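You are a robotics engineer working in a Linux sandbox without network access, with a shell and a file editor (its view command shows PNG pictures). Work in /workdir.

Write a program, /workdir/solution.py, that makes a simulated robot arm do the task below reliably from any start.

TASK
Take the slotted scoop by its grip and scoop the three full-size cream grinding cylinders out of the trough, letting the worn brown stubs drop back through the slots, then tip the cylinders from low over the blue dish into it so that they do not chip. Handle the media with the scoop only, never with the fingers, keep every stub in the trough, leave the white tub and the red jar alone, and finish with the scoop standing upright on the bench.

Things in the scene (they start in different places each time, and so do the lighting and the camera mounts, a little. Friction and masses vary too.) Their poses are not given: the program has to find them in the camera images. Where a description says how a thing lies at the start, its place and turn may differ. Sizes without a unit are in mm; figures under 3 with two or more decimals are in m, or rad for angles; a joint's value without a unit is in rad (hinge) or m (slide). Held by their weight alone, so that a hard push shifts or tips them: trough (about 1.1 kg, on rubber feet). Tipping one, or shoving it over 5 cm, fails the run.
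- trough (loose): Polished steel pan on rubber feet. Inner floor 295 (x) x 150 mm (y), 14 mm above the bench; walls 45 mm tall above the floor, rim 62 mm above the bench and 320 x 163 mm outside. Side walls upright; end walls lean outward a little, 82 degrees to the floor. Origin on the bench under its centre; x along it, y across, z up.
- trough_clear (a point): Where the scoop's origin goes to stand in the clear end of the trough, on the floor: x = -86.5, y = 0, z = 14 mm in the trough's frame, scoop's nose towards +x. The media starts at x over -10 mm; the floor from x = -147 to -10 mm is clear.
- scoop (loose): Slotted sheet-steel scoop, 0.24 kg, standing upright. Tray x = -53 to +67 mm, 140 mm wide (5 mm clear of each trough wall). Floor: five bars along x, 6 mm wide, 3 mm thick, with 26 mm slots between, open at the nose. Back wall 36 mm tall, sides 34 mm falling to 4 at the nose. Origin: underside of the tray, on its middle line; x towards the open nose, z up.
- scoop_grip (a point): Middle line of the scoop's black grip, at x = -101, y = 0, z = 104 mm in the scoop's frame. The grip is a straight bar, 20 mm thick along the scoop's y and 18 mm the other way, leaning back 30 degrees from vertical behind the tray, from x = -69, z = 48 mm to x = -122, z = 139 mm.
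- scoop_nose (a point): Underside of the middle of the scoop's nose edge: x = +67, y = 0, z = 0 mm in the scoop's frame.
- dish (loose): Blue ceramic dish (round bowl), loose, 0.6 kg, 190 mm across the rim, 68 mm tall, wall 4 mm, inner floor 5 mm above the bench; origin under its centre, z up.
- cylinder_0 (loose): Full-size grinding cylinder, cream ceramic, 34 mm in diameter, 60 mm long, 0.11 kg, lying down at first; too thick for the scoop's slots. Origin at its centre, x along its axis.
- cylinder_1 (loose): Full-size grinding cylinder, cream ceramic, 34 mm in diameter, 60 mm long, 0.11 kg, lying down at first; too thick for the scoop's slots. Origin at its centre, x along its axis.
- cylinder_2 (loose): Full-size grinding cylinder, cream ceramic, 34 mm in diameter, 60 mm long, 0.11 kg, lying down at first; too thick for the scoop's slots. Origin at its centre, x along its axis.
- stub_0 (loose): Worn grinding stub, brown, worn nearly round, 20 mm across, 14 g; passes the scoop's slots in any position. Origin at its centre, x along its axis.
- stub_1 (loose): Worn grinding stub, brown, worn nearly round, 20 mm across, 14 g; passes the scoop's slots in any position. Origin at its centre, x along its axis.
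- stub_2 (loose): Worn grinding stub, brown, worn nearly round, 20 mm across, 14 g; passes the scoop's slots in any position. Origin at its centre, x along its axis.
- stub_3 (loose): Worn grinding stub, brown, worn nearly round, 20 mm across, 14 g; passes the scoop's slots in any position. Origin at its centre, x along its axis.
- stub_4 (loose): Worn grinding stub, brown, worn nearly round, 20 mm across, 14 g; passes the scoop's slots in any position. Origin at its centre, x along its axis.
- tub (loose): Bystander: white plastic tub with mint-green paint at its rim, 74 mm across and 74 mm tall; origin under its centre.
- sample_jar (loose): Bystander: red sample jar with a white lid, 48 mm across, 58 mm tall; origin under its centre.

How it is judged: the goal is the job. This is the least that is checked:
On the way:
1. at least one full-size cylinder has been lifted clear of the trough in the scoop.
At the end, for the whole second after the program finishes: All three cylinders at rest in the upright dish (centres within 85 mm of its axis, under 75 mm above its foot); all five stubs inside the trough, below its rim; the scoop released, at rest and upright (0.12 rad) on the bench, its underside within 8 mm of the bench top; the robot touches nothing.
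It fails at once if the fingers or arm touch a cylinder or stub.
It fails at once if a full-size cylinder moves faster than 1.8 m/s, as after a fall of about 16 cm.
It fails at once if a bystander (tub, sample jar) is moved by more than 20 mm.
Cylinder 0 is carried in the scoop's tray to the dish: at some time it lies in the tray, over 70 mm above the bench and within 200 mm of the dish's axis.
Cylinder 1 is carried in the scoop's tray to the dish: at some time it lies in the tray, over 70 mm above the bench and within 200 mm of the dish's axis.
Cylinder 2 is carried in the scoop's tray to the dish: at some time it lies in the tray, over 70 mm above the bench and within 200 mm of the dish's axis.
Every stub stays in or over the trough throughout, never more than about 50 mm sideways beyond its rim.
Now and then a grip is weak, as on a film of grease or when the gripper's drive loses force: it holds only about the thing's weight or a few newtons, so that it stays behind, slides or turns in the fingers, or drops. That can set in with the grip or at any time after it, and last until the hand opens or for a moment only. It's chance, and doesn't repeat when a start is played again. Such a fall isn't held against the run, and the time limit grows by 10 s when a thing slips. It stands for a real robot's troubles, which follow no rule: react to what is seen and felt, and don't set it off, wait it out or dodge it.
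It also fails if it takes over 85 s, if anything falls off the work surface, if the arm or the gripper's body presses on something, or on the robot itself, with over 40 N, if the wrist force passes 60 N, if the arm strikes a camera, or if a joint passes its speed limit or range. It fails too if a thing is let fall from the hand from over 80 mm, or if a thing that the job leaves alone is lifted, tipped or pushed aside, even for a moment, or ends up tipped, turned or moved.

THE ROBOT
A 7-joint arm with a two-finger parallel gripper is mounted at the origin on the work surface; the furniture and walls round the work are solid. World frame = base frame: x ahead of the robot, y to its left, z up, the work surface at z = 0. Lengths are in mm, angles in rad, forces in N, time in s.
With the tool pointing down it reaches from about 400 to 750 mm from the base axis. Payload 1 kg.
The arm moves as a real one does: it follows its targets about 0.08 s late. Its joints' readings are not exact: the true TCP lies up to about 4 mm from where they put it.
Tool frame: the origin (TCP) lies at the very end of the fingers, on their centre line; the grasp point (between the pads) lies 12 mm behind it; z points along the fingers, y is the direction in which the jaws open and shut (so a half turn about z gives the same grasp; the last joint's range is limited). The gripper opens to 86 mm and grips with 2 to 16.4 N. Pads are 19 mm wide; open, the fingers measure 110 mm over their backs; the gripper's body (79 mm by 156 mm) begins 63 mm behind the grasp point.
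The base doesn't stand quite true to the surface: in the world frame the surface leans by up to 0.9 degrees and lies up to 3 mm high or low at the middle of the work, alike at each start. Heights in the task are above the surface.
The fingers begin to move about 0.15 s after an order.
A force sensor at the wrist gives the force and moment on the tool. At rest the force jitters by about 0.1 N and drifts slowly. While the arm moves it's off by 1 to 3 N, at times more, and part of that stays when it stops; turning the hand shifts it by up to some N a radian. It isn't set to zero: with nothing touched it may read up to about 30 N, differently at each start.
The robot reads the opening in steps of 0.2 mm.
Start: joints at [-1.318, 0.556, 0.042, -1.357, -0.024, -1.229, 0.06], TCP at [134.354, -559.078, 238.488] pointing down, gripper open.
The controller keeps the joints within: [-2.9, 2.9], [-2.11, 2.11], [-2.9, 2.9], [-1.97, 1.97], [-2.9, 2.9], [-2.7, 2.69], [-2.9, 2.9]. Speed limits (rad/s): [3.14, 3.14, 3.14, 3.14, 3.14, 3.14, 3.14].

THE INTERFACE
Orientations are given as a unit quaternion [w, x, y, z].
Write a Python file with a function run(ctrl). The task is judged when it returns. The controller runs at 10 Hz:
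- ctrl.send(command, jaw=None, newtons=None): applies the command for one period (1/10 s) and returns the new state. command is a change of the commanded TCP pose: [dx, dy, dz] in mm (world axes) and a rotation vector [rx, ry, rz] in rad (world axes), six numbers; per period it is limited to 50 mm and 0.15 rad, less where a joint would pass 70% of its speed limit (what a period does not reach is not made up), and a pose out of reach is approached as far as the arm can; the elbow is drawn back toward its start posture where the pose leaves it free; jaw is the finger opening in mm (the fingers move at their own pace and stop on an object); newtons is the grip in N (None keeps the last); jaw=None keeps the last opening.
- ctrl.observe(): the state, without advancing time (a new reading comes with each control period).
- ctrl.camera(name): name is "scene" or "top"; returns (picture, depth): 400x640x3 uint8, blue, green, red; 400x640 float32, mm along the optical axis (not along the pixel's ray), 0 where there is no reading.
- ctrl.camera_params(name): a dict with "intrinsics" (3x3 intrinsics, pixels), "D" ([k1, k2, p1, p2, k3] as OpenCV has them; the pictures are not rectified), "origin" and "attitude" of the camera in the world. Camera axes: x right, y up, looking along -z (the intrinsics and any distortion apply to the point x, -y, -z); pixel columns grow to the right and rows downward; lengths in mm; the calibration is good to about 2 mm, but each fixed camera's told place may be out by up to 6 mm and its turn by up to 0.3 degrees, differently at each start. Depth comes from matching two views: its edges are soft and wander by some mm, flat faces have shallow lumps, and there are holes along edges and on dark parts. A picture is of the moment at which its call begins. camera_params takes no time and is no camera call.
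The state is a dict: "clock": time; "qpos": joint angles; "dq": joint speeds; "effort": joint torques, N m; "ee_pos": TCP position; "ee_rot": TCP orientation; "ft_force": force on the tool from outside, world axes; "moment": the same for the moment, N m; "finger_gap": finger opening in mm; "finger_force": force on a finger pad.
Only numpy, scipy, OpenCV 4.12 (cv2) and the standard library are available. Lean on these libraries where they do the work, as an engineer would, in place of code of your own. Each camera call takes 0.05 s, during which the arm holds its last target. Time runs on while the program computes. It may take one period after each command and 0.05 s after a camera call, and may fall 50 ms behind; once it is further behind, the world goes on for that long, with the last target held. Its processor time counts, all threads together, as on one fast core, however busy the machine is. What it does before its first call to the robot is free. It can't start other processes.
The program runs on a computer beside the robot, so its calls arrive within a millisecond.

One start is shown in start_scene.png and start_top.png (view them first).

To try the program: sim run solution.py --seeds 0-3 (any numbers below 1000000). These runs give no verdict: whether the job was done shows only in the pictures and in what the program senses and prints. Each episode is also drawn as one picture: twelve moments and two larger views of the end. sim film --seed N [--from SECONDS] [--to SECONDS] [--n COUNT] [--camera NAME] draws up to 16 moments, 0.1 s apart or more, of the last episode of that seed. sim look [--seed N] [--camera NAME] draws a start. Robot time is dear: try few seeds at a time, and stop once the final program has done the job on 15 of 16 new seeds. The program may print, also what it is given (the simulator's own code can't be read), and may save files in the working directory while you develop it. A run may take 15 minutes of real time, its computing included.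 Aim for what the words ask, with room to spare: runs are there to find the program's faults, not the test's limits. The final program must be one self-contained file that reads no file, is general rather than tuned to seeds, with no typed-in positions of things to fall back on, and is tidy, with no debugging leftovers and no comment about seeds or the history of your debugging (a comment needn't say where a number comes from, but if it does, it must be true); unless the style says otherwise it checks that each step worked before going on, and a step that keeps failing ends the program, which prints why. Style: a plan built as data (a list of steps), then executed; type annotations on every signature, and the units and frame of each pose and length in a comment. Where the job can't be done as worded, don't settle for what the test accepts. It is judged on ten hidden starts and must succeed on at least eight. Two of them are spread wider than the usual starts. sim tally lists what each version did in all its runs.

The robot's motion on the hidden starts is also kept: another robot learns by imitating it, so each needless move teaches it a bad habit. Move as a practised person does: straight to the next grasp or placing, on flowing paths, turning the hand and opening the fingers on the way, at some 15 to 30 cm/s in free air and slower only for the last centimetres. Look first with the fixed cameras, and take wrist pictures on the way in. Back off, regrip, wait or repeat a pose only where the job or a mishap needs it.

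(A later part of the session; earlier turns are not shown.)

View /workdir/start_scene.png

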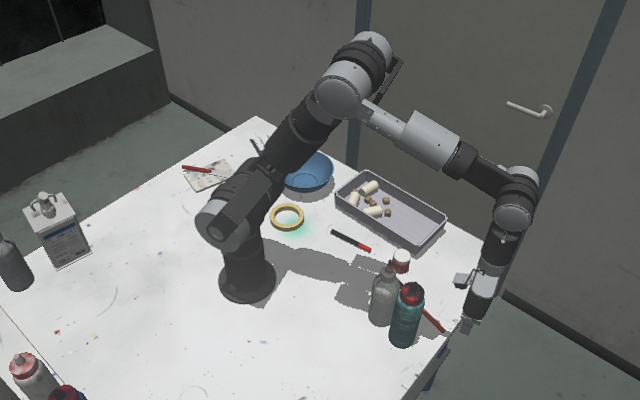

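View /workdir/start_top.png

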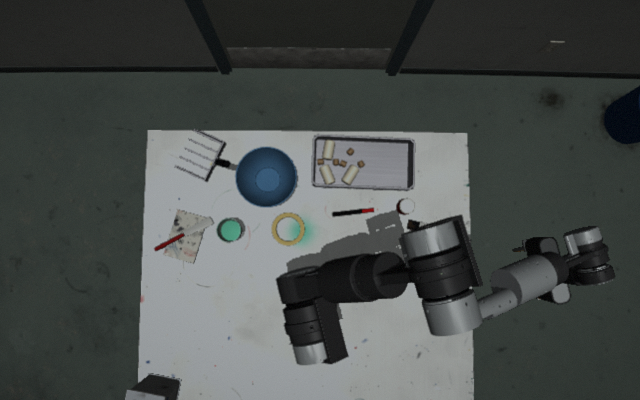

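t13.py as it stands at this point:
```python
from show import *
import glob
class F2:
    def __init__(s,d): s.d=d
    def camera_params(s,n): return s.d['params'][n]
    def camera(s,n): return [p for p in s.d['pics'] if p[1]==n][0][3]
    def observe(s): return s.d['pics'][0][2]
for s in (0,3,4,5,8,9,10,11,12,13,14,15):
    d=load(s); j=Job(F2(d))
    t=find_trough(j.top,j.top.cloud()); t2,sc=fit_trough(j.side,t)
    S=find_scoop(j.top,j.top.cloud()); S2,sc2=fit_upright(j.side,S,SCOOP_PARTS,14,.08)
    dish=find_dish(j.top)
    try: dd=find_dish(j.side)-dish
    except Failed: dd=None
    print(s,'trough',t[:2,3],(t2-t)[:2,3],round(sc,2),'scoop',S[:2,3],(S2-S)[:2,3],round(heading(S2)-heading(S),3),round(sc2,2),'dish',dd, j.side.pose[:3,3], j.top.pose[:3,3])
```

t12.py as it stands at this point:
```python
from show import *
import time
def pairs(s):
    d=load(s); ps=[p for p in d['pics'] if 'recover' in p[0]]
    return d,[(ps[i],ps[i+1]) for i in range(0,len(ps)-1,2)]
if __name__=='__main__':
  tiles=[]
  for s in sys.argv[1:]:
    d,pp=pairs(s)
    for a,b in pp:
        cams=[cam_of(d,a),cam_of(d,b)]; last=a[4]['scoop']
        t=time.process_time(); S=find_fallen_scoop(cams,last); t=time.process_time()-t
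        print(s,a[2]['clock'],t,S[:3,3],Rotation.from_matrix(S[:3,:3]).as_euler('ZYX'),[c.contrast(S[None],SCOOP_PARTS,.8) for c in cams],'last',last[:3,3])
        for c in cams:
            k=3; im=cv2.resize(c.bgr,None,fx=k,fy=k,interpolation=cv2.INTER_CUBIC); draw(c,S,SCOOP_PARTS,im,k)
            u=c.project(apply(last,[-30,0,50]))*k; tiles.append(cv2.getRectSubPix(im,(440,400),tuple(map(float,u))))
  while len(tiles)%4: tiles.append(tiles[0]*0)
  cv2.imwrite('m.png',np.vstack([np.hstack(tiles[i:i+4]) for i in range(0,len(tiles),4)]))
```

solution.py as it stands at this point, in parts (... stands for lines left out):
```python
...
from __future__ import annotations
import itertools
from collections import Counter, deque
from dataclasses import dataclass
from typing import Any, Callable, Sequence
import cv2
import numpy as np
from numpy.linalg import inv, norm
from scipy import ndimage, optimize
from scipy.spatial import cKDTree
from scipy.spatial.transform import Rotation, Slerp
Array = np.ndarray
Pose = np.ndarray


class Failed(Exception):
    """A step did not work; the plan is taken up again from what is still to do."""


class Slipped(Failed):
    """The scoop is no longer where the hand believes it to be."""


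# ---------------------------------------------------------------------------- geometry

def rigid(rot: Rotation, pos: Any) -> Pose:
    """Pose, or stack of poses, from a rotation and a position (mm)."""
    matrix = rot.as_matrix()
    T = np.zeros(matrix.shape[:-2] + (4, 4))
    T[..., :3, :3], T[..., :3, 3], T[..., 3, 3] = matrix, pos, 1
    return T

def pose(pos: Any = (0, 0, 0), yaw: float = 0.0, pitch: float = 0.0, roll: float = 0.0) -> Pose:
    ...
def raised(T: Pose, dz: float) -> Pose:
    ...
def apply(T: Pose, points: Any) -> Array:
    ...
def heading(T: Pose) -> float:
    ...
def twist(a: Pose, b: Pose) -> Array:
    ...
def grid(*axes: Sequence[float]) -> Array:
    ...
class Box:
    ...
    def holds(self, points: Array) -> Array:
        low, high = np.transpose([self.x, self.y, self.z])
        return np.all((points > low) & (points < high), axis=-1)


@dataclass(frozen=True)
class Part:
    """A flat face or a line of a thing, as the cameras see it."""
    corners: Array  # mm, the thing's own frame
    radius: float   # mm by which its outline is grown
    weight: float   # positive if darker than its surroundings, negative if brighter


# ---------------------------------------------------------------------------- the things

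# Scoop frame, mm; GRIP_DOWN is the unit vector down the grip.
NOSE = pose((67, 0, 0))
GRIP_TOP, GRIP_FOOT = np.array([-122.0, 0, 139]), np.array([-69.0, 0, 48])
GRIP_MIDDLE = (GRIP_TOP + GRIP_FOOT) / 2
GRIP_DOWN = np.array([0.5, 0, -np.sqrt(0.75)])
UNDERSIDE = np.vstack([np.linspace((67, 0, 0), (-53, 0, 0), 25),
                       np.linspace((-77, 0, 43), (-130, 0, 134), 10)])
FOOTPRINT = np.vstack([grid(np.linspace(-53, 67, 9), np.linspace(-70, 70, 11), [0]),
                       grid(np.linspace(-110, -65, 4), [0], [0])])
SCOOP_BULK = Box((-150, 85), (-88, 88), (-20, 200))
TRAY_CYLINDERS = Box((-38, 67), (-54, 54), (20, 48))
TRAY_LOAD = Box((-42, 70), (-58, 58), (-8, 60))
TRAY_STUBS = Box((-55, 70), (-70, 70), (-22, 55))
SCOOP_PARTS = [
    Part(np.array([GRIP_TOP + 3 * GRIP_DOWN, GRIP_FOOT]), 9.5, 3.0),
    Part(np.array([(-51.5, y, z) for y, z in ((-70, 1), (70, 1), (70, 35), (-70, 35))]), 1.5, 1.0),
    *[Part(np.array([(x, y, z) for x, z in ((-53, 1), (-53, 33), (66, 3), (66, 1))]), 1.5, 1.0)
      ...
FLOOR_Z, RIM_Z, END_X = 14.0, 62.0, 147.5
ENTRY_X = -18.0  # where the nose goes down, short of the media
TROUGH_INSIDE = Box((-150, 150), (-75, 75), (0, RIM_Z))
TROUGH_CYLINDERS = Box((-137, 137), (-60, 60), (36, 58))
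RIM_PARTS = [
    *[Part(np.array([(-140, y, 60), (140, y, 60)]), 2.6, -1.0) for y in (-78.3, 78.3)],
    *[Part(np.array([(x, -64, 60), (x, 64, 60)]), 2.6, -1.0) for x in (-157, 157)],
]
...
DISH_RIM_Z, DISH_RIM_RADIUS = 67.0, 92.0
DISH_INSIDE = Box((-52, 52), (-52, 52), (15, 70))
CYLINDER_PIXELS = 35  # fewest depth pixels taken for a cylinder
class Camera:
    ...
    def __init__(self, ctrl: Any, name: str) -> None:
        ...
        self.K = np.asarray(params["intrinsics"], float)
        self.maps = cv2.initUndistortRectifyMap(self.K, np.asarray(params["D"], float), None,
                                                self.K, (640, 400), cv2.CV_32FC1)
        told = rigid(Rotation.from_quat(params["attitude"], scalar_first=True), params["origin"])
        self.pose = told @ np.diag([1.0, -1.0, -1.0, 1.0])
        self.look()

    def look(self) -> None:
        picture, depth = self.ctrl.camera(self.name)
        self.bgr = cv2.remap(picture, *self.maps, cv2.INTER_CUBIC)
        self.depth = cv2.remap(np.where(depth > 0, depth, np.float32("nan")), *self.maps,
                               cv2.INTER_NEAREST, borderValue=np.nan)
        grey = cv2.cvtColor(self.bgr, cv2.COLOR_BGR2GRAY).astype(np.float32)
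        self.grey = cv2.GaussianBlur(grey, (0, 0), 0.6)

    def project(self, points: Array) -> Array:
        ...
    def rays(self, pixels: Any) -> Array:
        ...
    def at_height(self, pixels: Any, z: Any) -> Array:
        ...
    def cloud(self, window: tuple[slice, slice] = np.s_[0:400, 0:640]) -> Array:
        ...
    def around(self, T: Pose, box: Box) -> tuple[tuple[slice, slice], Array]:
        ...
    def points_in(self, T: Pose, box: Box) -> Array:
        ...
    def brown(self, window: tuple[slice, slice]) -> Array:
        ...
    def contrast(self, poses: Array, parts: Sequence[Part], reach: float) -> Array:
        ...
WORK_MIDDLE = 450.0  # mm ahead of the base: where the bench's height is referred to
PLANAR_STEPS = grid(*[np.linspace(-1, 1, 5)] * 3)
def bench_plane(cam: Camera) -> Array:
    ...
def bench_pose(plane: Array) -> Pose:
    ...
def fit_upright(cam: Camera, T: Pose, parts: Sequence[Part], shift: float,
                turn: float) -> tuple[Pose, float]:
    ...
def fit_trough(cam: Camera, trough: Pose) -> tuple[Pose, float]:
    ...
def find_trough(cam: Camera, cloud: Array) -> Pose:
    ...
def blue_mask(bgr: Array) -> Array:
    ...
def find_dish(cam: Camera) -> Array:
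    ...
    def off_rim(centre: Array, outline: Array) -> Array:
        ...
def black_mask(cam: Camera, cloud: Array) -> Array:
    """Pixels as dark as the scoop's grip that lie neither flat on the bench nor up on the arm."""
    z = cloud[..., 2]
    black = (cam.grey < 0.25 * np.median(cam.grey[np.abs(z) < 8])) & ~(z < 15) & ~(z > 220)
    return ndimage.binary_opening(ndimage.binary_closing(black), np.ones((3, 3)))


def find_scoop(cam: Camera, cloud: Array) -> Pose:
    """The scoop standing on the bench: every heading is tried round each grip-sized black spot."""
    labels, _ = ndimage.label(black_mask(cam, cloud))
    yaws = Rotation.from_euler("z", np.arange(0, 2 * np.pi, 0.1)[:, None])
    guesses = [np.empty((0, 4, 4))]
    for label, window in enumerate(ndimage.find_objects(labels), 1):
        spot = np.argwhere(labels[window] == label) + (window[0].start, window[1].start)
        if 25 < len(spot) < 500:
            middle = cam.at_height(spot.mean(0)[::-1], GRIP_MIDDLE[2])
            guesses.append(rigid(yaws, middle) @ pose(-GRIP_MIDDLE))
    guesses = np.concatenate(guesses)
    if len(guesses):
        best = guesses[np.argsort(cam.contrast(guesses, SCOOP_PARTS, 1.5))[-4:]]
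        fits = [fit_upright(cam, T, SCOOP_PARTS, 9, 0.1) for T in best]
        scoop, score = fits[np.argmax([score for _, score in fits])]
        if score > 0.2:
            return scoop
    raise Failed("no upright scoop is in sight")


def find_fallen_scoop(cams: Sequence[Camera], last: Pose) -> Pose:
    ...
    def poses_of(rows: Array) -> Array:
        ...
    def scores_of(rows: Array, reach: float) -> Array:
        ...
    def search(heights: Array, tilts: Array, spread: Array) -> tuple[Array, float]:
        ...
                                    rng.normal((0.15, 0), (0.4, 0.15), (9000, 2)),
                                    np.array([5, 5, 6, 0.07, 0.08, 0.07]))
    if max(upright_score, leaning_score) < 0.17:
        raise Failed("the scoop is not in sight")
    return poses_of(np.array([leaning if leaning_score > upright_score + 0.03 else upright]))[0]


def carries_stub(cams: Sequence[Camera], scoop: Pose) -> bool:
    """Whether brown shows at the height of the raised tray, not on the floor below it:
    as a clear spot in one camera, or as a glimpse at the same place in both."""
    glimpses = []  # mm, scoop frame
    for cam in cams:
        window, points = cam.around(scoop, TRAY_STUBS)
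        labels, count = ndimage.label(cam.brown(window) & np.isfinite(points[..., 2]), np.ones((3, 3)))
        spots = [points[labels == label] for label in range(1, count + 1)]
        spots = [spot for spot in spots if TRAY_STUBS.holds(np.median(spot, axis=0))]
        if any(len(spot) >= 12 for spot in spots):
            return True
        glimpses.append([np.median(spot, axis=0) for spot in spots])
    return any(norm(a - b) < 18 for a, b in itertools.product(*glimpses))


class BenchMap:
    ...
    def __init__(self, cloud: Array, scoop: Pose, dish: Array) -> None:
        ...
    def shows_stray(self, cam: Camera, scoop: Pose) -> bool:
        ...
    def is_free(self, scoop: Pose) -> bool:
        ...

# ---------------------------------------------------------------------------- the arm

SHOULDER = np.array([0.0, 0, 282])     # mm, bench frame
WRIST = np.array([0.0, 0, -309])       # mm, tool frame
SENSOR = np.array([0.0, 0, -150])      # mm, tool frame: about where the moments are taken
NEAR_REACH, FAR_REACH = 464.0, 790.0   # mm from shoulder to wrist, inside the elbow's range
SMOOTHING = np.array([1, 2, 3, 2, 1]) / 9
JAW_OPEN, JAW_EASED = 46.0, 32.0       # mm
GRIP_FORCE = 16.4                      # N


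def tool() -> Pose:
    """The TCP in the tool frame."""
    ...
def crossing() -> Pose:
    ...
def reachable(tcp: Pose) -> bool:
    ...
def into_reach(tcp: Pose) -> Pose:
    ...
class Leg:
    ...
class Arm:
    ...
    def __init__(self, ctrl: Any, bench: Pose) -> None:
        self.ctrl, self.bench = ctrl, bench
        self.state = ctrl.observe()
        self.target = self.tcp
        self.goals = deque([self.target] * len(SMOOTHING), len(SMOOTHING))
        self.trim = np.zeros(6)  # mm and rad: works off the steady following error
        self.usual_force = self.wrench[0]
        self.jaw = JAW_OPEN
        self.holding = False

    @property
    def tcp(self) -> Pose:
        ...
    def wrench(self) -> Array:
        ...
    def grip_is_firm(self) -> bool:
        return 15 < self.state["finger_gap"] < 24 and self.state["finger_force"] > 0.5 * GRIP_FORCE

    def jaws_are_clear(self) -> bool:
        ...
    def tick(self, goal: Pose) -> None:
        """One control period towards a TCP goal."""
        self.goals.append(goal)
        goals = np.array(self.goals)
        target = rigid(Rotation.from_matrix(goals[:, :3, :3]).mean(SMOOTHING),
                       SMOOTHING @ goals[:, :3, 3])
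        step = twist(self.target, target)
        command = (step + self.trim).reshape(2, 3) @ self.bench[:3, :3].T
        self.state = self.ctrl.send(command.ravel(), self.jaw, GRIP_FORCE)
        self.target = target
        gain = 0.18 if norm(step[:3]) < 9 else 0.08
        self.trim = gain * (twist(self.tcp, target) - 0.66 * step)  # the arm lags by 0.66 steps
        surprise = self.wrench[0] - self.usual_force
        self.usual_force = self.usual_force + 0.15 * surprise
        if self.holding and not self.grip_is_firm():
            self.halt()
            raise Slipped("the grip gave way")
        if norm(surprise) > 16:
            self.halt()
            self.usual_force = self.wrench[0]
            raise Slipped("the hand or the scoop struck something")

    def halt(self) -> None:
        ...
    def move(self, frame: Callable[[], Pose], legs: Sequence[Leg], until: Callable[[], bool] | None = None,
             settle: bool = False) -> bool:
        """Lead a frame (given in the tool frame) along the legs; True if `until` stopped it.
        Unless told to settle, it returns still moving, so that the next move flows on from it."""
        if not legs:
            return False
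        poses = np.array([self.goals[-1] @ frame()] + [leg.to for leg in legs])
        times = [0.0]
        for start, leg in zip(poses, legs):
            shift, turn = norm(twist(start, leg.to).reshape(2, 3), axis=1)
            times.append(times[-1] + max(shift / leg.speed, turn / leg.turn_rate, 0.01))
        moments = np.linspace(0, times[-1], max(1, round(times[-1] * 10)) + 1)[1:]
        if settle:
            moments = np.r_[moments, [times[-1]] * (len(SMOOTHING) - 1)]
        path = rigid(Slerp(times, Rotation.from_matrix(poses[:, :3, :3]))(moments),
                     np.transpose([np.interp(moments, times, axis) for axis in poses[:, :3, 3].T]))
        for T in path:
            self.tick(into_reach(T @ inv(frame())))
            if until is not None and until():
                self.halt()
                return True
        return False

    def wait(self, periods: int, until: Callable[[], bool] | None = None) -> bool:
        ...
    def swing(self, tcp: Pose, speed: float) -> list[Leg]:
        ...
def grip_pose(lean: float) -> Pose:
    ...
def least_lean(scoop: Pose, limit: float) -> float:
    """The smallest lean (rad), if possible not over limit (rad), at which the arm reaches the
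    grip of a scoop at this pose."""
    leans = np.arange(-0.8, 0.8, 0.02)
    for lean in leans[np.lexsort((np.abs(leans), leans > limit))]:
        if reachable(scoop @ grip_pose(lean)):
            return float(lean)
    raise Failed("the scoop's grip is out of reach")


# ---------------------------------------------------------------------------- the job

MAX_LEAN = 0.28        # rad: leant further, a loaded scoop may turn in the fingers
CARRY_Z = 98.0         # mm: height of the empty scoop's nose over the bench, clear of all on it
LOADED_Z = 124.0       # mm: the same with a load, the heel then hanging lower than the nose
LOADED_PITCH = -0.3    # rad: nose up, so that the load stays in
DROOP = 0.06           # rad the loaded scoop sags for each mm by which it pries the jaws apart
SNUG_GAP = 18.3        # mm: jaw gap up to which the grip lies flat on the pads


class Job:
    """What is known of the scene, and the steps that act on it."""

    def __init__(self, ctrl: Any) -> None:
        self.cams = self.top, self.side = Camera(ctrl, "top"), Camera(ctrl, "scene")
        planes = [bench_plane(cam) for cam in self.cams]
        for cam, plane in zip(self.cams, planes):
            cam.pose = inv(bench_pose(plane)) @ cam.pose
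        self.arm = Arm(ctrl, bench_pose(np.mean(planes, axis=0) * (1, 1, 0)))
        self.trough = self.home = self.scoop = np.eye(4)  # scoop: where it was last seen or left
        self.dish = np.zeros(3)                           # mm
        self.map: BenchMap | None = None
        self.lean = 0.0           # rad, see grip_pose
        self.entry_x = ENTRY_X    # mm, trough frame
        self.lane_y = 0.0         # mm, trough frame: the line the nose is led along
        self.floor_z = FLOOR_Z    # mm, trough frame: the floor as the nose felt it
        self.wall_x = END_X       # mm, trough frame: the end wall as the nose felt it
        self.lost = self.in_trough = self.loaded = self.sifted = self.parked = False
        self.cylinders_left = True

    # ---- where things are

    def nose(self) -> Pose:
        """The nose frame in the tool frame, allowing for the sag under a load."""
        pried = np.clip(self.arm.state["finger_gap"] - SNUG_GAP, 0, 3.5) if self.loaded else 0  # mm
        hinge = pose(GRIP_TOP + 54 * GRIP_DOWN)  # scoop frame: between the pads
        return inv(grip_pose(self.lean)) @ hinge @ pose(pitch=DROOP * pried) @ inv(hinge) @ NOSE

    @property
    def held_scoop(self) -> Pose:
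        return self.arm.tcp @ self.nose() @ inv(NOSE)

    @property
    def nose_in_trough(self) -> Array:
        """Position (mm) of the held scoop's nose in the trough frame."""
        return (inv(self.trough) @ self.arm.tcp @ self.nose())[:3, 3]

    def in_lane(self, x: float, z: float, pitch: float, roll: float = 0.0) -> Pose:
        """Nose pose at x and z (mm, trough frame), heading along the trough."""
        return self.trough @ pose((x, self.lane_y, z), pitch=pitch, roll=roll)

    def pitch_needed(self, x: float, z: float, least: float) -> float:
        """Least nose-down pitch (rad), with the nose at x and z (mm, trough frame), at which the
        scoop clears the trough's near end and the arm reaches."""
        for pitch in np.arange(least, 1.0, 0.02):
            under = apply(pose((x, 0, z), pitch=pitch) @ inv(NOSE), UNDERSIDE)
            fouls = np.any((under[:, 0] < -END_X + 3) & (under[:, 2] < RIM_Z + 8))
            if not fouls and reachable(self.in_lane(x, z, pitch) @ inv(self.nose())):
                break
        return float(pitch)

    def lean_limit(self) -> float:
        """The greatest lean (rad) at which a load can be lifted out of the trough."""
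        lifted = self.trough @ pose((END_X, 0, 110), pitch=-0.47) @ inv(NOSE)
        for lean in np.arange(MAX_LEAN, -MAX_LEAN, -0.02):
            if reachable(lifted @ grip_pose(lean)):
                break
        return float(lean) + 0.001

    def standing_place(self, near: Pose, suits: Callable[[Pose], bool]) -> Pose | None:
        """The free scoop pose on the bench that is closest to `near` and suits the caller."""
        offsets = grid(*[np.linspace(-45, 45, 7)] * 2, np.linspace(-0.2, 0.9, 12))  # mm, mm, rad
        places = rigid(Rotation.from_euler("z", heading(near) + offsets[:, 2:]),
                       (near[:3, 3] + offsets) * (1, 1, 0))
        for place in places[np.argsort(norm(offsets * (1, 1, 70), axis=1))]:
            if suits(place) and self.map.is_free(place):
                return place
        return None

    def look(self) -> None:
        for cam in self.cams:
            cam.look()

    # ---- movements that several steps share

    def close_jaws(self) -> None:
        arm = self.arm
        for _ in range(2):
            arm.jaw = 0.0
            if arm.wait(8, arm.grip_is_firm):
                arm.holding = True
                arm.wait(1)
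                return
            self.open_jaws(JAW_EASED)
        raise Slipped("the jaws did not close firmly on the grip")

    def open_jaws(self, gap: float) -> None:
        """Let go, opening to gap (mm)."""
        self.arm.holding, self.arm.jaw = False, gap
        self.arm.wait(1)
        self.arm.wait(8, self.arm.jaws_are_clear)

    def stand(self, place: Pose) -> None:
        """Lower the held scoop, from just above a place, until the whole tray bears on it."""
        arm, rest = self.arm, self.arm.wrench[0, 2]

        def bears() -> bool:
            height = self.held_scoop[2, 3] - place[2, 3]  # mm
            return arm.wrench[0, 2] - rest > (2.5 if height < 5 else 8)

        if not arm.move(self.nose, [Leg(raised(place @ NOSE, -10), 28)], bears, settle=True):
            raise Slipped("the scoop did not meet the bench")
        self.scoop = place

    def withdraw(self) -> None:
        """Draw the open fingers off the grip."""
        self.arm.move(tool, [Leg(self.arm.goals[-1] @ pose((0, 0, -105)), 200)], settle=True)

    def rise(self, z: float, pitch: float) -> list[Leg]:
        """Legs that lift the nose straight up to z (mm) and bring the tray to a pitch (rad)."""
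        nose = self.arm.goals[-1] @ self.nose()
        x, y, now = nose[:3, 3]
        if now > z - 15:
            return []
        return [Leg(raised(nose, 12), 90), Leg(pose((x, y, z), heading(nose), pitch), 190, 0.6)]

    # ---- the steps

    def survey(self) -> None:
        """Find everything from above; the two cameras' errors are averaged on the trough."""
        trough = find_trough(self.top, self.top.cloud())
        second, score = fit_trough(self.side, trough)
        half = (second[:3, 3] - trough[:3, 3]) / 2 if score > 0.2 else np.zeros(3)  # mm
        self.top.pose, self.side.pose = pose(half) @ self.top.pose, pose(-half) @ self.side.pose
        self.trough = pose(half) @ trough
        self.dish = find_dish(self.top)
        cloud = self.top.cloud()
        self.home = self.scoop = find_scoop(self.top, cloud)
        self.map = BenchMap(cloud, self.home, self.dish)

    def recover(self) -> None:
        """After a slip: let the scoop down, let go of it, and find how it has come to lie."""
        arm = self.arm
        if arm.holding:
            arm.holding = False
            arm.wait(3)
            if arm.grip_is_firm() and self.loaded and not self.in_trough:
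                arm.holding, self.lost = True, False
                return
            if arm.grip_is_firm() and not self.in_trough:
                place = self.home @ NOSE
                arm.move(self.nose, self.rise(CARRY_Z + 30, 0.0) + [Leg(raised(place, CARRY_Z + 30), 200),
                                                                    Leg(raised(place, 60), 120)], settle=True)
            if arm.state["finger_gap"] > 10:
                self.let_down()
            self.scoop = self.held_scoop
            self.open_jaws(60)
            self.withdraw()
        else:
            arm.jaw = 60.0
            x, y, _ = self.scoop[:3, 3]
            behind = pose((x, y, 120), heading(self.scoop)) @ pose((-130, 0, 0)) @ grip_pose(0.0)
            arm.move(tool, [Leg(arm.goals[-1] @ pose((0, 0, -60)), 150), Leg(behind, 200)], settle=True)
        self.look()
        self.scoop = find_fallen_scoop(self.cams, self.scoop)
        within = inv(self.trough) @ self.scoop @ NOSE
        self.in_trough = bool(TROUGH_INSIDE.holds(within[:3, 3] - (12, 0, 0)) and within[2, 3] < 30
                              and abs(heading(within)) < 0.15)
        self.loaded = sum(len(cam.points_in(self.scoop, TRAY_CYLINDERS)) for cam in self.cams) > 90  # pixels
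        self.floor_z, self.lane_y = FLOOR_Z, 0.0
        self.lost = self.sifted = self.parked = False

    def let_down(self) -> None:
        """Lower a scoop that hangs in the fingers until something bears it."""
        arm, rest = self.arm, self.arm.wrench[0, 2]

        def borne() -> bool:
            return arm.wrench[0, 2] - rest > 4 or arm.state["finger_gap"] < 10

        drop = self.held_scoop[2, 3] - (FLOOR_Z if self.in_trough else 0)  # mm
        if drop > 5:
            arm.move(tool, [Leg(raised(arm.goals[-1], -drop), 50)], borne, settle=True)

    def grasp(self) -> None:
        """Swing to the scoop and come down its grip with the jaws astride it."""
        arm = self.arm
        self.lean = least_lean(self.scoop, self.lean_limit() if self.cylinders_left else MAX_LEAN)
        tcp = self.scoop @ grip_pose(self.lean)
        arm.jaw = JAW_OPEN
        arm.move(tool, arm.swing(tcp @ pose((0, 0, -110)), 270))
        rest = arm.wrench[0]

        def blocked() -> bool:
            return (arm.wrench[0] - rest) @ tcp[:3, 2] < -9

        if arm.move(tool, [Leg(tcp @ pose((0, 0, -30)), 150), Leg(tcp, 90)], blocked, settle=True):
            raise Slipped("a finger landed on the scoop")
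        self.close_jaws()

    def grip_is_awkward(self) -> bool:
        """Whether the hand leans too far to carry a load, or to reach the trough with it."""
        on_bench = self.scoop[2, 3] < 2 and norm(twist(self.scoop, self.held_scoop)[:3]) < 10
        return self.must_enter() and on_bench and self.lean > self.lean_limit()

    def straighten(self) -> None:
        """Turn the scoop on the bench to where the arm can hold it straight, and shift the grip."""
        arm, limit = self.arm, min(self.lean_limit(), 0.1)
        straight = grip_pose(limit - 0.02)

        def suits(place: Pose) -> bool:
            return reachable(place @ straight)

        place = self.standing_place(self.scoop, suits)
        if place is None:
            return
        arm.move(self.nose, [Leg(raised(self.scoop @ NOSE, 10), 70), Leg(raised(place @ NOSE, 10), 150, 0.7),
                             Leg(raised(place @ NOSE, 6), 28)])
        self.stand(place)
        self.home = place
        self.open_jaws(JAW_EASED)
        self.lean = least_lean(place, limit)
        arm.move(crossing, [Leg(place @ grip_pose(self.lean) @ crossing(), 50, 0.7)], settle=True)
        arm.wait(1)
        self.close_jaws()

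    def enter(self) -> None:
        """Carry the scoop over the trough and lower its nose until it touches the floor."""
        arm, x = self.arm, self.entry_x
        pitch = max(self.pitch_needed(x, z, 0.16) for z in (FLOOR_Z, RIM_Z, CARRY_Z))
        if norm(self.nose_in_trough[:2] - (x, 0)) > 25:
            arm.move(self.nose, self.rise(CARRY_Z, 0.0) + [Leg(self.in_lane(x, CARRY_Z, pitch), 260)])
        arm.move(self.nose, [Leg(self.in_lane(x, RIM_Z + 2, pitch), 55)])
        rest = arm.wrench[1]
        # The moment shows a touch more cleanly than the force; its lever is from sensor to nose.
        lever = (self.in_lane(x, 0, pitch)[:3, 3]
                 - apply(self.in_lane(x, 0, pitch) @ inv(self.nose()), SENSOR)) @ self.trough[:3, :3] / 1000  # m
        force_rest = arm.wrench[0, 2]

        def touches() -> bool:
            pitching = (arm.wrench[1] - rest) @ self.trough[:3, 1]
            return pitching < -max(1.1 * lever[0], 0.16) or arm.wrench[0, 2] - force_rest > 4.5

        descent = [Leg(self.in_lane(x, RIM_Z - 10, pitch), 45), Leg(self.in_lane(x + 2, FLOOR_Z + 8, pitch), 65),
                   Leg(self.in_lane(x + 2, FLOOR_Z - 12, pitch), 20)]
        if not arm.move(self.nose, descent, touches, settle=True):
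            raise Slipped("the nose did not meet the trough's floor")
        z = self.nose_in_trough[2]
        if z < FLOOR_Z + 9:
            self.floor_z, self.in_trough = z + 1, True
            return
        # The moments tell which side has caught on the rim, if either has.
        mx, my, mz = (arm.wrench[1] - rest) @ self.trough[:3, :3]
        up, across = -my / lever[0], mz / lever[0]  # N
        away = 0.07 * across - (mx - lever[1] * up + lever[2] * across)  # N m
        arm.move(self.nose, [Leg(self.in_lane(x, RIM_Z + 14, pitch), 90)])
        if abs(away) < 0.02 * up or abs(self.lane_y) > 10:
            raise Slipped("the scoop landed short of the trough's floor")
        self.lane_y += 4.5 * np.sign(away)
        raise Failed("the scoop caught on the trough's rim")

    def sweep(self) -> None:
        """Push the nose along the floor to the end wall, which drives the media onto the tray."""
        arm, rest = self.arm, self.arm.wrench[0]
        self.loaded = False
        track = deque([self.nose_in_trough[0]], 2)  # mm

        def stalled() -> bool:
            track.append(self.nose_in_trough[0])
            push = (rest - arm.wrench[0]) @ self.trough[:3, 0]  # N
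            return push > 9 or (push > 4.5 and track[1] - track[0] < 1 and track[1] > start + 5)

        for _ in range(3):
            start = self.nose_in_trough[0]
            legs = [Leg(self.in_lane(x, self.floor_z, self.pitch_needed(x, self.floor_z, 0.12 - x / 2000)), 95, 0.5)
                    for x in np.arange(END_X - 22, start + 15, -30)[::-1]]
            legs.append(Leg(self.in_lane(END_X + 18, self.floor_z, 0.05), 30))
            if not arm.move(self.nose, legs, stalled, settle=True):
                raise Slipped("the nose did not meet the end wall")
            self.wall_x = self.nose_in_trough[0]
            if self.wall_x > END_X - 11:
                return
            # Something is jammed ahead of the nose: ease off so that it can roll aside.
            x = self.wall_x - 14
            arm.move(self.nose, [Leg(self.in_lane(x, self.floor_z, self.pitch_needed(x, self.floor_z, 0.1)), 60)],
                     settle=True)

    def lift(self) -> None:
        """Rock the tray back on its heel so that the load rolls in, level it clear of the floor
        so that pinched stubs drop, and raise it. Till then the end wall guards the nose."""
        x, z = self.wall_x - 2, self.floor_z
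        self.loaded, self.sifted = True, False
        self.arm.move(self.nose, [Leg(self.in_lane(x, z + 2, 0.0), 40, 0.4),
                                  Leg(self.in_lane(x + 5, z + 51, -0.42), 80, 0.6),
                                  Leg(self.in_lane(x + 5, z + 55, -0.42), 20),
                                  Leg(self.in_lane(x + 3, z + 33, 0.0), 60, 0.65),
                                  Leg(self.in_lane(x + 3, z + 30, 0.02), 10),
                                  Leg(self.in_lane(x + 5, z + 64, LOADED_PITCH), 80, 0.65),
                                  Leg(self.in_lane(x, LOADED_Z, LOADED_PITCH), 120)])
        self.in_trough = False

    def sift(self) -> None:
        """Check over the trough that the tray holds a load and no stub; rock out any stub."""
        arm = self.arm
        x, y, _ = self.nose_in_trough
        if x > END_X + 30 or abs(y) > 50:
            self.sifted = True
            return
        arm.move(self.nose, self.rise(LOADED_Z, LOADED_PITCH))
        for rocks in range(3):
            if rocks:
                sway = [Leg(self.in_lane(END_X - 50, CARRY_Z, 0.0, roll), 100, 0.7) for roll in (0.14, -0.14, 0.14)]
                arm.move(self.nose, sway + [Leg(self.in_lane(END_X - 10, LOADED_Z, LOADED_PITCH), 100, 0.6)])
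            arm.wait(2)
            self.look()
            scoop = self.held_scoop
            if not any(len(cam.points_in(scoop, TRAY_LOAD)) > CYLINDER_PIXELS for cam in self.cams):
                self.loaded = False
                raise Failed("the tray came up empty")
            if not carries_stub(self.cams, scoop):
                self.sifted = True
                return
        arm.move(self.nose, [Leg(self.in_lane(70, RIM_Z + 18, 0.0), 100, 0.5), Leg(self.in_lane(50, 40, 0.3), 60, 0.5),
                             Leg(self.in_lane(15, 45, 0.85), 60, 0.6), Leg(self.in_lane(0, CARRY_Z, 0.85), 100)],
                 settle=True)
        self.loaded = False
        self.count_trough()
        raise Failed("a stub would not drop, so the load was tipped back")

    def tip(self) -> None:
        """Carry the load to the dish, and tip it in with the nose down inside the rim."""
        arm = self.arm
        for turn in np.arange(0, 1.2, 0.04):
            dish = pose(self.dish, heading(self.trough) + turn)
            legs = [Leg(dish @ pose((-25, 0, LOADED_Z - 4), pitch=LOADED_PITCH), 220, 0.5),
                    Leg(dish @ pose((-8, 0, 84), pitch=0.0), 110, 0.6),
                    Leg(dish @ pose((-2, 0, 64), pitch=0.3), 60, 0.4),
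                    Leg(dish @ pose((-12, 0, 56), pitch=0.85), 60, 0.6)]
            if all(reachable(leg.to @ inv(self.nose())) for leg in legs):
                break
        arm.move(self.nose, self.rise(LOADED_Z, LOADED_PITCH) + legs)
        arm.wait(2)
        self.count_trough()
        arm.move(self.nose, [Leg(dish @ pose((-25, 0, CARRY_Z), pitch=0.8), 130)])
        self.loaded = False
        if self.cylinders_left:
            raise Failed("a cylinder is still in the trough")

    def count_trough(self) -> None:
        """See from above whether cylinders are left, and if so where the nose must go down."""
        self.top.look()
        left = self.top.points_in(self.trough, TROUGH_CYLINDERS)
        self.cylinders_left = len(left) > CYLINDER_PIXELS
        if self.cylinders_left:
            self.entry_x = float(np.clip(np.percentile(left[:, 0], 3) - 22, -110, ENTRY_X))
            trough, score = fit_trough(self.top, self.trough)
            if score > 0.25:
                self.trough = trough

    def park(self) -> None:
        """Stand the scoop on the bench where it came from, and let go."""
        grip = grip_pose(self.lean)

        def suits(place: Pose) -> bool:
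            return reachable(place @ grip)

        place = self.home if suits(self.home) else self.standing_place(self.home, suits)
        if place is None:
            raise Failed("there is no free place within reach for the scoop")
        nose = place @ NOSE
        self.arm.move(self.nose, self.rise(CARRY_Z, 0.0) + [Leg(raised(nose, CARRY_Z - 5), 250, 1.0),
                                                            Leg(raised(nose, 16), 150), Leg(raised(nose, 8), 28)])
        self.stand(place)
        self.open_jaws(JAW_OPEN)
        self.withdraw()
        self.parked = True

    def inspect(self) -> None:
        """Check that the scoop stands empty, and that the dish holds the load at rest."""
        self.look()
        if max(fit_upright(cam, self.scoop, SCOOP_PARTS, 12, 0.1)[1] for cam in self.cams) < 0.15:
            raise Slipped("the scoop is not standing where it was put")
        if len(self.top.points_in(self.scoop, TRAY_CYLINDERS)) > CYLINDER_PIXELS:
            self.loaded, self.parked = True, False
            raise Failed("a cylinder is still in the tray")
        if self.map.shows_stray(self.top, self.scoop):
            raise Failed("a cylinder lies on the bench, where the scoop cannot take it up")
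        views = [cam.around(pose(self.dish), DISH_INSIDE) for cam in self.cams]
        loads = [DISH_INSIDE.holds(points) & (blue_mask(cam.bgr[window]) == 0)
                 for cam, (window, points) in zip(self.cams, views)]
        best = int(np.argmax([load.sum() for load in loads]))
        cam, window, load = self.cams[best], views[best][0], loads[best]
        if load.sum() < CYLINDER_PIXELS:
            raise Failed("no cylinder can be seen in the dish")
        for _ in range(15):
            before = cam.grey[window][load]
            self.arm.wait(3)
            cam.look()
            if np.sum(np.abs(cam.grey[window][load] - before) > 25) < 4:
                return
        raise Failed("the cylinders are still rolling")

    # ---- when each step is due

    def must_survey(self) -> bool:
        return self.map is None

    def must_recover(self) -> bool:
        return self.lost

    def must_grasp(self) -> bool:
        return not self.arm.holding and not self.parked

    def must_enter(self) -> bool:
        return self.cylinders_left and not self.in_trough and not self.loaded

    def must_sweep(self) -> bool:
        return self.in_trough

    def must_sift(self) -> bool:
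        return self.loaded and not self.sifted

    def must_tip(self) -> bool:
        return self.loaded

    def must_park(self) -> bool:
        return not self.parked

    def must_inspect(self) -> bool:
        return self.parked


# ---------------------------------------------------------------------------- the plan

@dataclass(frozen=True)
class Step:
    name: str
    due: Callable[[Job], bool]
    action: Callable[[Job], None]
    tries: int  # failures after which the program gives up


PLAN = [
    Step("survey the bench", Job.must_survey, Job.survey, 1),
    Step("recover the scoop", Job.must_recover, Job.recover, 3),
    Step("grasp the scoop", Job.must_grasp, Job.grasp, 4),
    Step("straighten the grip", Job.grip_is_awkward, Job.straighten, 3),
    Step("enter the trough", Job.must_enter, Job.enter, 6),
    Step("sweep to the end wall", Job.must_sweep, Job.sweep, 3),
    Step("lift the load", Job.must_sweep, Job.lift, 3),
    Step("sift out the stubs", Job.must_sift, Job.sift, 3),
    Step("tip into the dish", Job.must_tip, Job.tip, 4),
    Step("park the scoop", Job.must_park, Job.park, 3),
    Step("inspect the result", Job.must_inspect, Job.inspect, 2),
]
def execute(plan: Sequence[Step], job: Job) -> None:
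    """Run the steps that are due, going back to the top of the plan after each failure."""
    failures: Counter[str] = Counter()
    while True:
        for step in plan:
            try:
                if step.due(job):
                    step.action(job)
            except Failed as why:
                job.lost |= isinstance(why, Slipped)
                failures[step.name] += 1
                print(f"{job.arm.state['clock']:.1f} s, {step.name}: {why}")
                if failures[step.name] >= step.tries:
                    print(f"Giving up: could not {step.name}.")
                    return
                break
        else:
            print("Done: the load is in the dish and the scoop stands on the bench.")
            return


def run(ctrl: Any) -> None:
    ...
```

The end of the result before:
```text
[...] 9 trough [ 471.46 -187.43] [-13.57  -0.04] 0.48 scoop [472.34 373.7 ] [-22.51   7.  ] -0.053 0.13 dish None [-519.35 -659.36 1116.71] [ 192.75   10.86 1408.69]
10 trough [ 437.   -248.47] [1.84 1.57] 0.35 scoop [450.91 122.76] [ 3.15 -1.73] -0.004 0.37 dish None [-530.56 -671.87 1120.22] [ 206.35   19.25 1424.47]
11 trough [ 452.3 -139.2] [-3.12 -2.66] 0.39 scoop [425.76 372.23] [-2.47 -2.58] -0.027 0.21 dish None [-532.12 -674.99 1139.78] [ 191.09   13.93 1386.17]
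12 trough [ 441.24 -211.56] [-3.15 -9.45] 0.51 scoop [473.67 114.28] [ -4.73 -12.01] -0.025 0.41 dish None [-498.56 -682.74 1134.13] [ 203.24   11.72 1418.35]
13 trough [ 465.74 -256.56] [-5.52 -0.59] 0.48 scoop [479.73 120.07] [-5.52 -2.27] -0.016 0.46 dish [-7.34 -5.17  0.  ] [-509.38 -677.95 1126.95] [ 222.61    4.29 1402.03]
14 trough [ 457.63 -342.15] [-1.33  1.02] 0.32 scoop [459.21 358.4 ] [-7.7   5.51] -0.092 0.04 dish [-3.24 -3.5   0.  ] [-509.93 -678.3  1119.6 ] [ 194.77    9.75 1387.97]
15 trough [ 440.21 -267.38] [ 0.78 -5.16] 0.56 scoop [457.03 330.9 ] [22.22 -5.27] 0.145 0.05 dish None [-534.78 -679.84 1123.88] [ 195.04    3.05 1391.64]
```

```bash
cd /workdir && cp solution.py v4.py && python3 - <<'E'
s=open('solution.py').read()
def rep(a,b,n=1):
    global s
    assert s.count(a)==n,(s.count(a),a)
    s=s.replace(a,b)
def between(a,b,new):
    global s
    i=s.index(a); j=s.index(b,i); s=s[:i]+new+s[j:]

rep('''class Slipped(Failed):
    """The scoop is no longer where the hand believes it to be."""
''','''class Slipped(Failed):
    """The grip is weak or has slid, but the scoop is still between the fingers."""


class Lost(Failed):
    """The scoop's pose is in doubt until the cameras have found it again."""
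''')

between('def find_scoop(','def carries_stub(','''def fit_standing_scoop(cam: Camera, cloud: Array, z: float) -> tuple[Pose, float]:
    """Best pose, and its contrast, for the scoop upright at height z (mm): every heading is
    tried round each grip-sized black spot."""
    labels, _ = ndimage.label(black_mask(cam, cloud))
    yaws = Rotation.from_euler("z", np.arange(0, 2 * np.pi, 0.1)[:, None])
    guesses = [np.empty((0, 4, 4))]
    for label, window in enumerate(ndimage.find_objects(labels), 1):
        spot = np.argwhere(labels[window] == label) + (window[0].start, window[1].start)
        if 25 < len(spot) < 500:
            middle = cam.at_height(spot.mean(0)[::-1], GRIP_MIDDLE[2] + z)
            guesses.append(rigid(yaws, middle) @ pose(-GRIP_MIDDLE))
    guesses = np.concatenate(guesses)
    if not len(guesses):
        return np.eye(4), 0.0
    best = guesses[np.argsort(cam.contrast(guesses, SCOOP_PARTS, 1.5))[-4:]]
    fits = [fit_upright(cam, T, SCOOP_PARTS, 9, 0.1) for T in best]
    return fits[np.argmax([score for _, score in fits])]


def fit_leaning_scoop(cams: Sequence[Camera], cloud: Array, last: Pose) -> tuple[Pose, float]:
    """Best pose at any tilt, and its contrast, near where the scoop last was: poses are drawn
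    with the grip on a black pixel of the first camera, and the best of them refined."""
    rng = np.random.default_rng(0)

    def poses_of(rows: Array) -> Array:
        """Rows of the grip's middle (mm) and yaw, pitch and roll (rad), as scoop poses."""
        return rigid(Rotation.from_euler("ZYX", rows[:, 3:]), rows[:, :3]) @ pose(-GRIP_MIDDLE)

    def scores_of(rows: Array, reach: float) -> Array:
        poses = poses_of(rows)
        lowest = (poses[:, 2, :3] @ TRAY_CORNERS.T).min(1) + poses[:, 2, 3]  # mm
        rests = (lowest > -8) & (lowest < DISH_RIM_Z + 8)
        return rests * np.mean([cam.contrast(poses, SCOOP_PARTS, reach) for cam in cams], axis=0)

    black = np.argwhere(black_mask(cams[0], cloud))[:, ::-1]
    black = black[norm(cams[0].at_height(black, 110) - apply(last, GRIP_MIDDLE), axis=1) < 220]
    if not len(black):
        return last, 0.0
    count = 9000
    middles = cams[0].at_height(rng.choice(black, count), rng.uniform(60, 200, (count, 1)))
    rows = np.c_[middles, rng.normal((heading(last), 0.1, 0), (0.25, 0.35, 0.15), (count, 3))]
    rows = rows[np.argsort(scores_of(rows, 1.8))[-10:]]
    for shrink in 0.75 ** np.arange(9):
        tries = rows[:, None] + rng.normal(size=(len(rows), 70, 6)) * (5, 5, 6, 0.07, 0.08, 0.07) * shrink
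        tries[:, 0] = rows
        scores = scores_of(tries.reshape(-1, 6), max(0.8, 1.6 * shrink)).reshape(len(rows), -1)
        rows = tries[np.arange(len(rows)), scores.argmax(1)]
    return poses_of(rows)[scores.max(1).argmax()], float(scores.max())


def find_fallen_scoop(top: Camera, side: Camera, last: Pose, trough: Pose) -> Pose:
    """The scoop after a mishap: upright on the bench or in the trough, or leaning on something."""
    cloud = top.cloud()
    upright, score = fit_standing_scoop(top, cloud, 0.0)
    if TROUGH_INSIDE.holds(apply(inv(trough) @ upright, (0, 0, FLOOR_Z))):
        upright, score = fit_standing_scoop(top, cloud, FLOOR_Z)
    score = (score + fit_upright(side, upright, SCOOP_PARTS, 5, 0.02)[1]) / 2
    leaning, leaning_score = fit_leaning_scoop((top, side), cloud, last)
    if max(score, leaning_score) < 0.17:
        raise Failed("the scoop is not in sight")
    return leaning if leaning_score > score + 0.04 else upright


''')
rep('SCOOP_BULK = Box(','TRAY_CORNERS = grid((-53, 67), (-70, 70), [0])\nSCOOP_BULK = Box(')
rep('''        self.home = self.scoop = find_scoop(self.top, cloud)
''','''        self.scoop, score = fit_standing_scoop(self.top, cloud, 0.0)
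        if score < 0.2:
            raise Failed("no upright scoop is in sight")
        self.home = self.scoop
''')

# ---- arm
rep('''        self.holding = False

    @property
    def tcp''','''        self.holding = False  # the scoop is between the fingers
        self.sure = False     # and its grip has been firm ever since the jaws closed

    @property
    def tcp''')
rep('''> 0.5 * GRIP_FORCE''','''> 0.75 * GRIP_FORCE''')
between('        if self.holding and not self.grip_is_firm():','    def halt(','''        if self.holding and self.state["finger_gap"] < 12:
            self.holding = self.sure = False
            self.halt()
            raise Lost("the scoop fell from the fingers")
        if self.sure and not self.grip_is_firm():
            self.sure = False
            self.halt()
            raise Slipped("the grip gave way")
        if norm(surprise) > 16:
            self.sure, self.usual_force = False, self.wrench[0]
            self.halt()
            raise Lost("the hand or the scoop struck something")

''')
rep('''Lead a frame (given in the tool frame) along''','''Lead a frame (a function giving its pose in the tool frame) along''')
rep(''' along the legs; True if `until` stopped it.
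        Unless told to settle, it returns still moving, so that the next move flows on from it."""''',''' along the legs; True if
        `until` stopped it. Unless told to settle it returns still moving, and the next move
        flows on from it."""''')

# ---- job
rep('''        self.lost = self.in_trough = self.loaded = self.sifted = self.parked = False
''','''        self.slipped = self.lost = False
        self.in_trough = self.loaded = self.sifted = self.parked = False
''')
rep('''SNUG_GAP = 18.3 ''','''MAX_SLIDE = 35.0       # mm by which the scoop can hang low in a grip that still holds it
SNUG_GAP = 18.3 ''')
between('    def standing_place(','    def look(self) -> None:\n        for cam','''    def standing_place(self, near: Pose, lean: float) -> Pose | None:
        """The free scoop pose on the bench closest to `near` that the hand reaches at a lean (rad)."""
        offsets = grid(*[np.linspace(-45, 45, 7)] * 2, np.linspace(-0.2, 0.9, 12))  # mm, mm, rad
        places = rigid(Rotation.from_euler("z", heading(near) + offsets[:, 2:]),
                       (near[:3, 3] + offsets) * (1, 1, 0))
        grip = grip_pose(lean)
        for place in places[np.argsort(norm(offsets * (1, 1, 70), axis=1))]:
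            if reachable(place @ grip) and self.map.is_free(place):
                return place
        return None

    def parking_place(self) -> Pose:
        """The scoop's own place on the bench, or the nearest to it that the hand reaches."""
        if reachable(self.home @ grip_pose(self.lean)):
            return self.home
        place = self.standing_place(self.home, self.lean)
        if place is None:
            raise Failed("there is no free place within reach for the scoop")
        return place

    def fits_trough(self, scoop: Pose) -> bool:
        """Whether a scoop at this pose is in line with the trough, and in it or over it."""
        nose = inv(self.trough) @ scoop @ NOSE
        return -115 < nose[0, 3] < END_X + 25 and abs(nose[1, 3]) < 25 and abs(heading(nose)) < 0.15

''')
between('    def close_jaws(','    def rise(','''    def close_jaws(self) -> None:
        arm = self.arm
        for _ in range(3):
            arm.jaw = 0.0
            if arm.wait(6, arm.grip_is_firm):
                arm.holding = arm.sure = True
                arm.wait(1)
                return
            if arm.state["finger_gap"] < 12:
                break
            self.open_jaws(JAW_EASED)
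        raise Lost("the jaws did not close firmly on the grip")

    def open_jaws(self, gap: float) -> None:
        """Let go, opening to gap (mm)."""
        arm = self.arm
        arm.holding, arm.sure, arm.jaw = False, False, gap
        arm.wait(1)
        arm.wait(8, arm.jaws_are_clear)

    def regrip(self, lean: float) -> None:
        """Ease the jaws on the standing scoop, and close them again at a lean (rad)."""
        self.open_jaws(JAW_EASED)
        self.lean = lean
        self.arm.move(crossing, [Leg(self.scoop @ grip_pose(lean) @ crossing(), 50, 0.7)], settle=True)
        self.close_jaws()

    def set_down(self, place: Pose) -> None:
        """Take the held scoop to a place, and lower it until the whole tray bears on it."""
        arm, nose = self.arm, place @ NOSE
        slack = 0.0 if arm.sure else MAX_SLIDE  # mm
        offset = twist(nose, self.held_scoop @ NOSE)  # mm, rad
        legs = []
        if norm(offset[:2]) > 40:
            legs = self.rise(CARRY_Z + slack, 0.0) + [Leg(raised(nose, CARRY_Z + slack - 5), 250, 1.0)]
        if legs or offset[2] > 20 + slack:
            legs += [Leg(raised(nose, 16 + slack), 150), Leg(raised(nose, 8 + slack), 28)]
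        else:
            legs = [Leg(raised(nose, max(offset[2], 0)), 100, 0.7)]
        arm.move(self.nose, legs)
        self.stand(place)

    def stand(self, place: Pose) -> None:
        """Lower the held scoop the last bit by feel; if it lands early, it has slid in the grip."""
        arm, rest = self.arm, self.arm.wrench[0, 2]

        def height() -> float:
            return self.held_scoop[2, 3] - place[2, 3]  # mm

        def bears() -> bool:
            return arm.wrench[0, 2] - rest > (2.5 if height() < 5 else 7) or (not arm.sure and height() < 0)

        if not arm.move(self.nose, [Leg(raised(place @ NOSE, -10), 28)], bears, settle=True):
            raise Lost("the scoop did not meet the bench")
        slide = GRIP_DOWN * height() / -GRIP_DOWN[2] if height() > 5 else np.zeros(3)  # mm, scoop frame
        self.scoop = place @ pose((slide[0], 0, 0))
        self.lost |= height() > MAX_SLIDE

    def withdrawn(self) -> Pose:
        """The TCP pose with the open fingers drawn off the grip."""
        return self.arm.goals[-1] @ pose((0, 0, -105))

''')
between('    def recover(','    def grasp(','''    def put_down(self) -> None:
        """After a slip, stand the scoop on the nearest support and grip it afresh. With a load
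        that has left the trough, the nearest support is the dish."""
        x, _, z = self.nose_in_trough
        over_trough = self.fits_trough(self.held_scoop)
        if self.loaded and not over_trough:
            self.slipped = self.lost = False
            return
        if self.in_trough or self.loaded or (over_trough and x < self.entry_x + 10 and not self.lost):
            self.in_trough = True
            place = self.in_lane(min(x, END_X - (6 if z < 30 else 22)), self.floor_z, 0.0) @ inv(NOSE)
        else:
            near = norm(twist(self.scoop, self.held_scoop)[:2]) < 40 and self.scoop[2, 3] < 2 and self.scoop[2, 2] > 0.999
            place = self.scoop if near else self.standing_place(self.held_scoop, self.lean)
            place = self.home = self.parking_place() if place is None else place
        self.set_down(place)
        self.slipped = False
        if self.lost:
            self.open_jaws(JAW_OPEN)
        elif self.cylinders_left or self.loaded:
            self.regrip(self.lean)

    def refind(self) -> None:
        """Take the hand out of the cameras' way, and see how the scoop has come to lie."""
        arm = self.arm
        last = self.held_scoop if arm.state["finger_gap"] < 12 else self.scoop
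        self.open_jaws(60)
        clear = self.withdrawn() if arm.tcp[2, 3] < 200 else arm.goals[-1]
        x, y, z = clear[:3, 3]
        aside = pose((0, 0, max(240 - z, 0)), yaw=max(-0.4, START_BEARING - np.arctan2(y, x))) @ clear
        arm.move(tool, [Leg(clear, 200), Leg(aside, 270)], settle=True)
        self.look()
        self.scoop = find_fallen_scoop(self.top, self.side, last, self.trough)
        self.in_trough = self.fits_trough(self.scoop) and (self.scoop @ NOSE)[2, 3] < 35
        self.loaded = sum(len(cam.points_in(self.scoop, TRAY_CYLINDERS)) for cam in self.cams) > 90  # pixels
        self.cylinders_left |= self.in_trough
        self.floor_z, self.lane_y = FLOOR_Z, 0.0
        self.slipped = self.lost = self.sifted = self.parked = False

''')
rep('''            raise Slipped("a finger landed on the scoop")
        self.close_jaws()
''','''            raise Lost("a finger landed on the scoop")
        self.close_jaws()
        if self.scoop[2, 2] < 0.999 and not self.loaded and not self.in_trough:
            arm.sure = False
            raise Lost("the scoop was taken up askew")
''')
between('    def straighten(','    def enter(','''    def straighten(self) -> None:
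        """Turn the scoop on the bench to where the arm can hold it straight, and shift the grip."""
        limit = min(self.lean_limit(), 0.1)
        place = self.standing_place(self.scoop, limit - 0.02)
        if place is None:
            return
        self.arm.move(self.nose, [Leg(raised(self.scoop @ NOSE, 10), 70), Leg(raised(place @ NOSE, 10), 150, 0.7),
                                  Leg(raised(place @ NOSE, 6), 28)])
        self.stand(place)
        self.home = self.scoop
        self.regrip(least_lean(self.scoop, limit))

''')
rep('raise Slipped("the nose did not meet the trough\'s floor")','raise Lost("the nose did not meet the trough\'s floor")')
rep('''        # The moments tell which side has caught on the rim, if either has.
''','''        if z < FLOOR_Z + 26:
            arm.sure = False
            raise Slipped("the scoop hangs low in the fingers")
        # The moments tell which side has caught on the rim, if either has.
''')
rep('''        arm.move(self.nose, [Leg(self.in_lane(x, RIM_Z + 14, pitch), 90)])
        if abs(away) < 0.02 * up or abs(self.lane_y) > 10:
            raise Slipped("the scoop landed short of the trough's floor")
        self.lane_y += 4.5 * np.sign(away)
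        raise Failed("the scoop caught on the trough's rim")
''','''        if abs(away) < 0.02 * up or abs(self.lane_y) > 10:
            arm.sure = False
            raise Lost("the scoop landed short of the trough's floor")
        self.lane_y += 4.5 * np.sign(away)
        arm.move(self.nose, [Leg(self.in_lane(x, RIM_Z + 20, pitch), 90)], settle=True)
        raise Failed("the scoop caught on the trough's rim")
''')
rep('raise Slipped("the nose did not meet the end wall")','raise Lost("the nose did not meet the end wall")')
rep('''        x, y, _ = self.nose_in_trough
        if x > END_X + 30 or abs(y) > 50:
''','''        if not self.fits_trough(self.held_scoop):
''')
between('        grip = grip_pose(self.lean)\n\n        def suits','    def inspect(','''        self.set_down(self.parking_place())
        self.open_jaws(JAW_OPEN)
        self.arm.move(tool, [Leg(self.withdrawn(), 200)], settle=True)
        self.parked = True

''')
rep('raise Slipped("the scoop is not standing where it was put")','raise Lost("the scoop is not standing where it was put")')
rep('''    def must_recover(self) -> bool:
        return self.lost
''','''    def must_put_down(self) -> bool:
        return self.arm.holding and (self.slipped or self.lost)

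    def must_refind(self) -> bool:
        return self.lost
''')
rep('''    Step("recover the scoop", Job.must_recover, Job.recover, 3),
''','''    Step("put the slipping scoop down", Job.must_put_down, Job.put_down, 5),
    Step("find the scoop again", Job.must_refind, Job.refind, 3),
''')
rep('''                job.lost |= isinstance(why, Slipped)
''','''                job.slipped |= isinstance(why, Slipped)
                job.lost |= isinstance(why, Lost)
''')
rep('SMOOTHING = np','START_BEARING = -1.33                  # rad: the hand\'s bearing from the base at the start\nSMOOTHING = np')
rep('Job.grasp, 4)','Job.grasp, 6)')
rep('Job.enter, 6)','Job.enter, 8)')
open('solution.py','w').write(s)
E
sed -i "s/find_scoop(j.top,j.top.cloud())/fit_standing_scoop(j.top,j.top.cloud(),0)[0]/" t13.py
sed -i "s/find_fallen_scoop(cams,last)/find_fallen_scoop(*cams,last,a[4]['trough'])/; s/if 'recover' in p\[0\]/if 'recover' in p[0] or 'refind' in p[0]/" t12.py; python3 t12.py 3 4
```

```text
3 7.525 1.427612417 [472.89  74.1    0.  ] [1.21 0.   0.  ] [array([0.47]), array([0.18])] last [467.99  70.09   2.65]
3 22.0167 1.2371591820000005 [497.59  69.18   0.  ] [1.12 0.   0.  ] [array([0.45]), array([0.08])] last [477.57  65.02  21.03]
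Traceback (most recent call last):
  File "/workdir/t12.py", line 12, in <module>
    t=time.process_time(); S=find_fallen_scoop(*cams,last,a[4]['trough']); t=time.process_time()-t
                             ~~~~~~~~~~~~~~~~~^^^^^^^^^^^^^^^^^^^^^^^^^^^
  File "/workdir/solution.py", line 401, in find_fallen_scoop
    raise Failed("the scoop is not in sight")
solution.Failed: the scoop is not in sight
```

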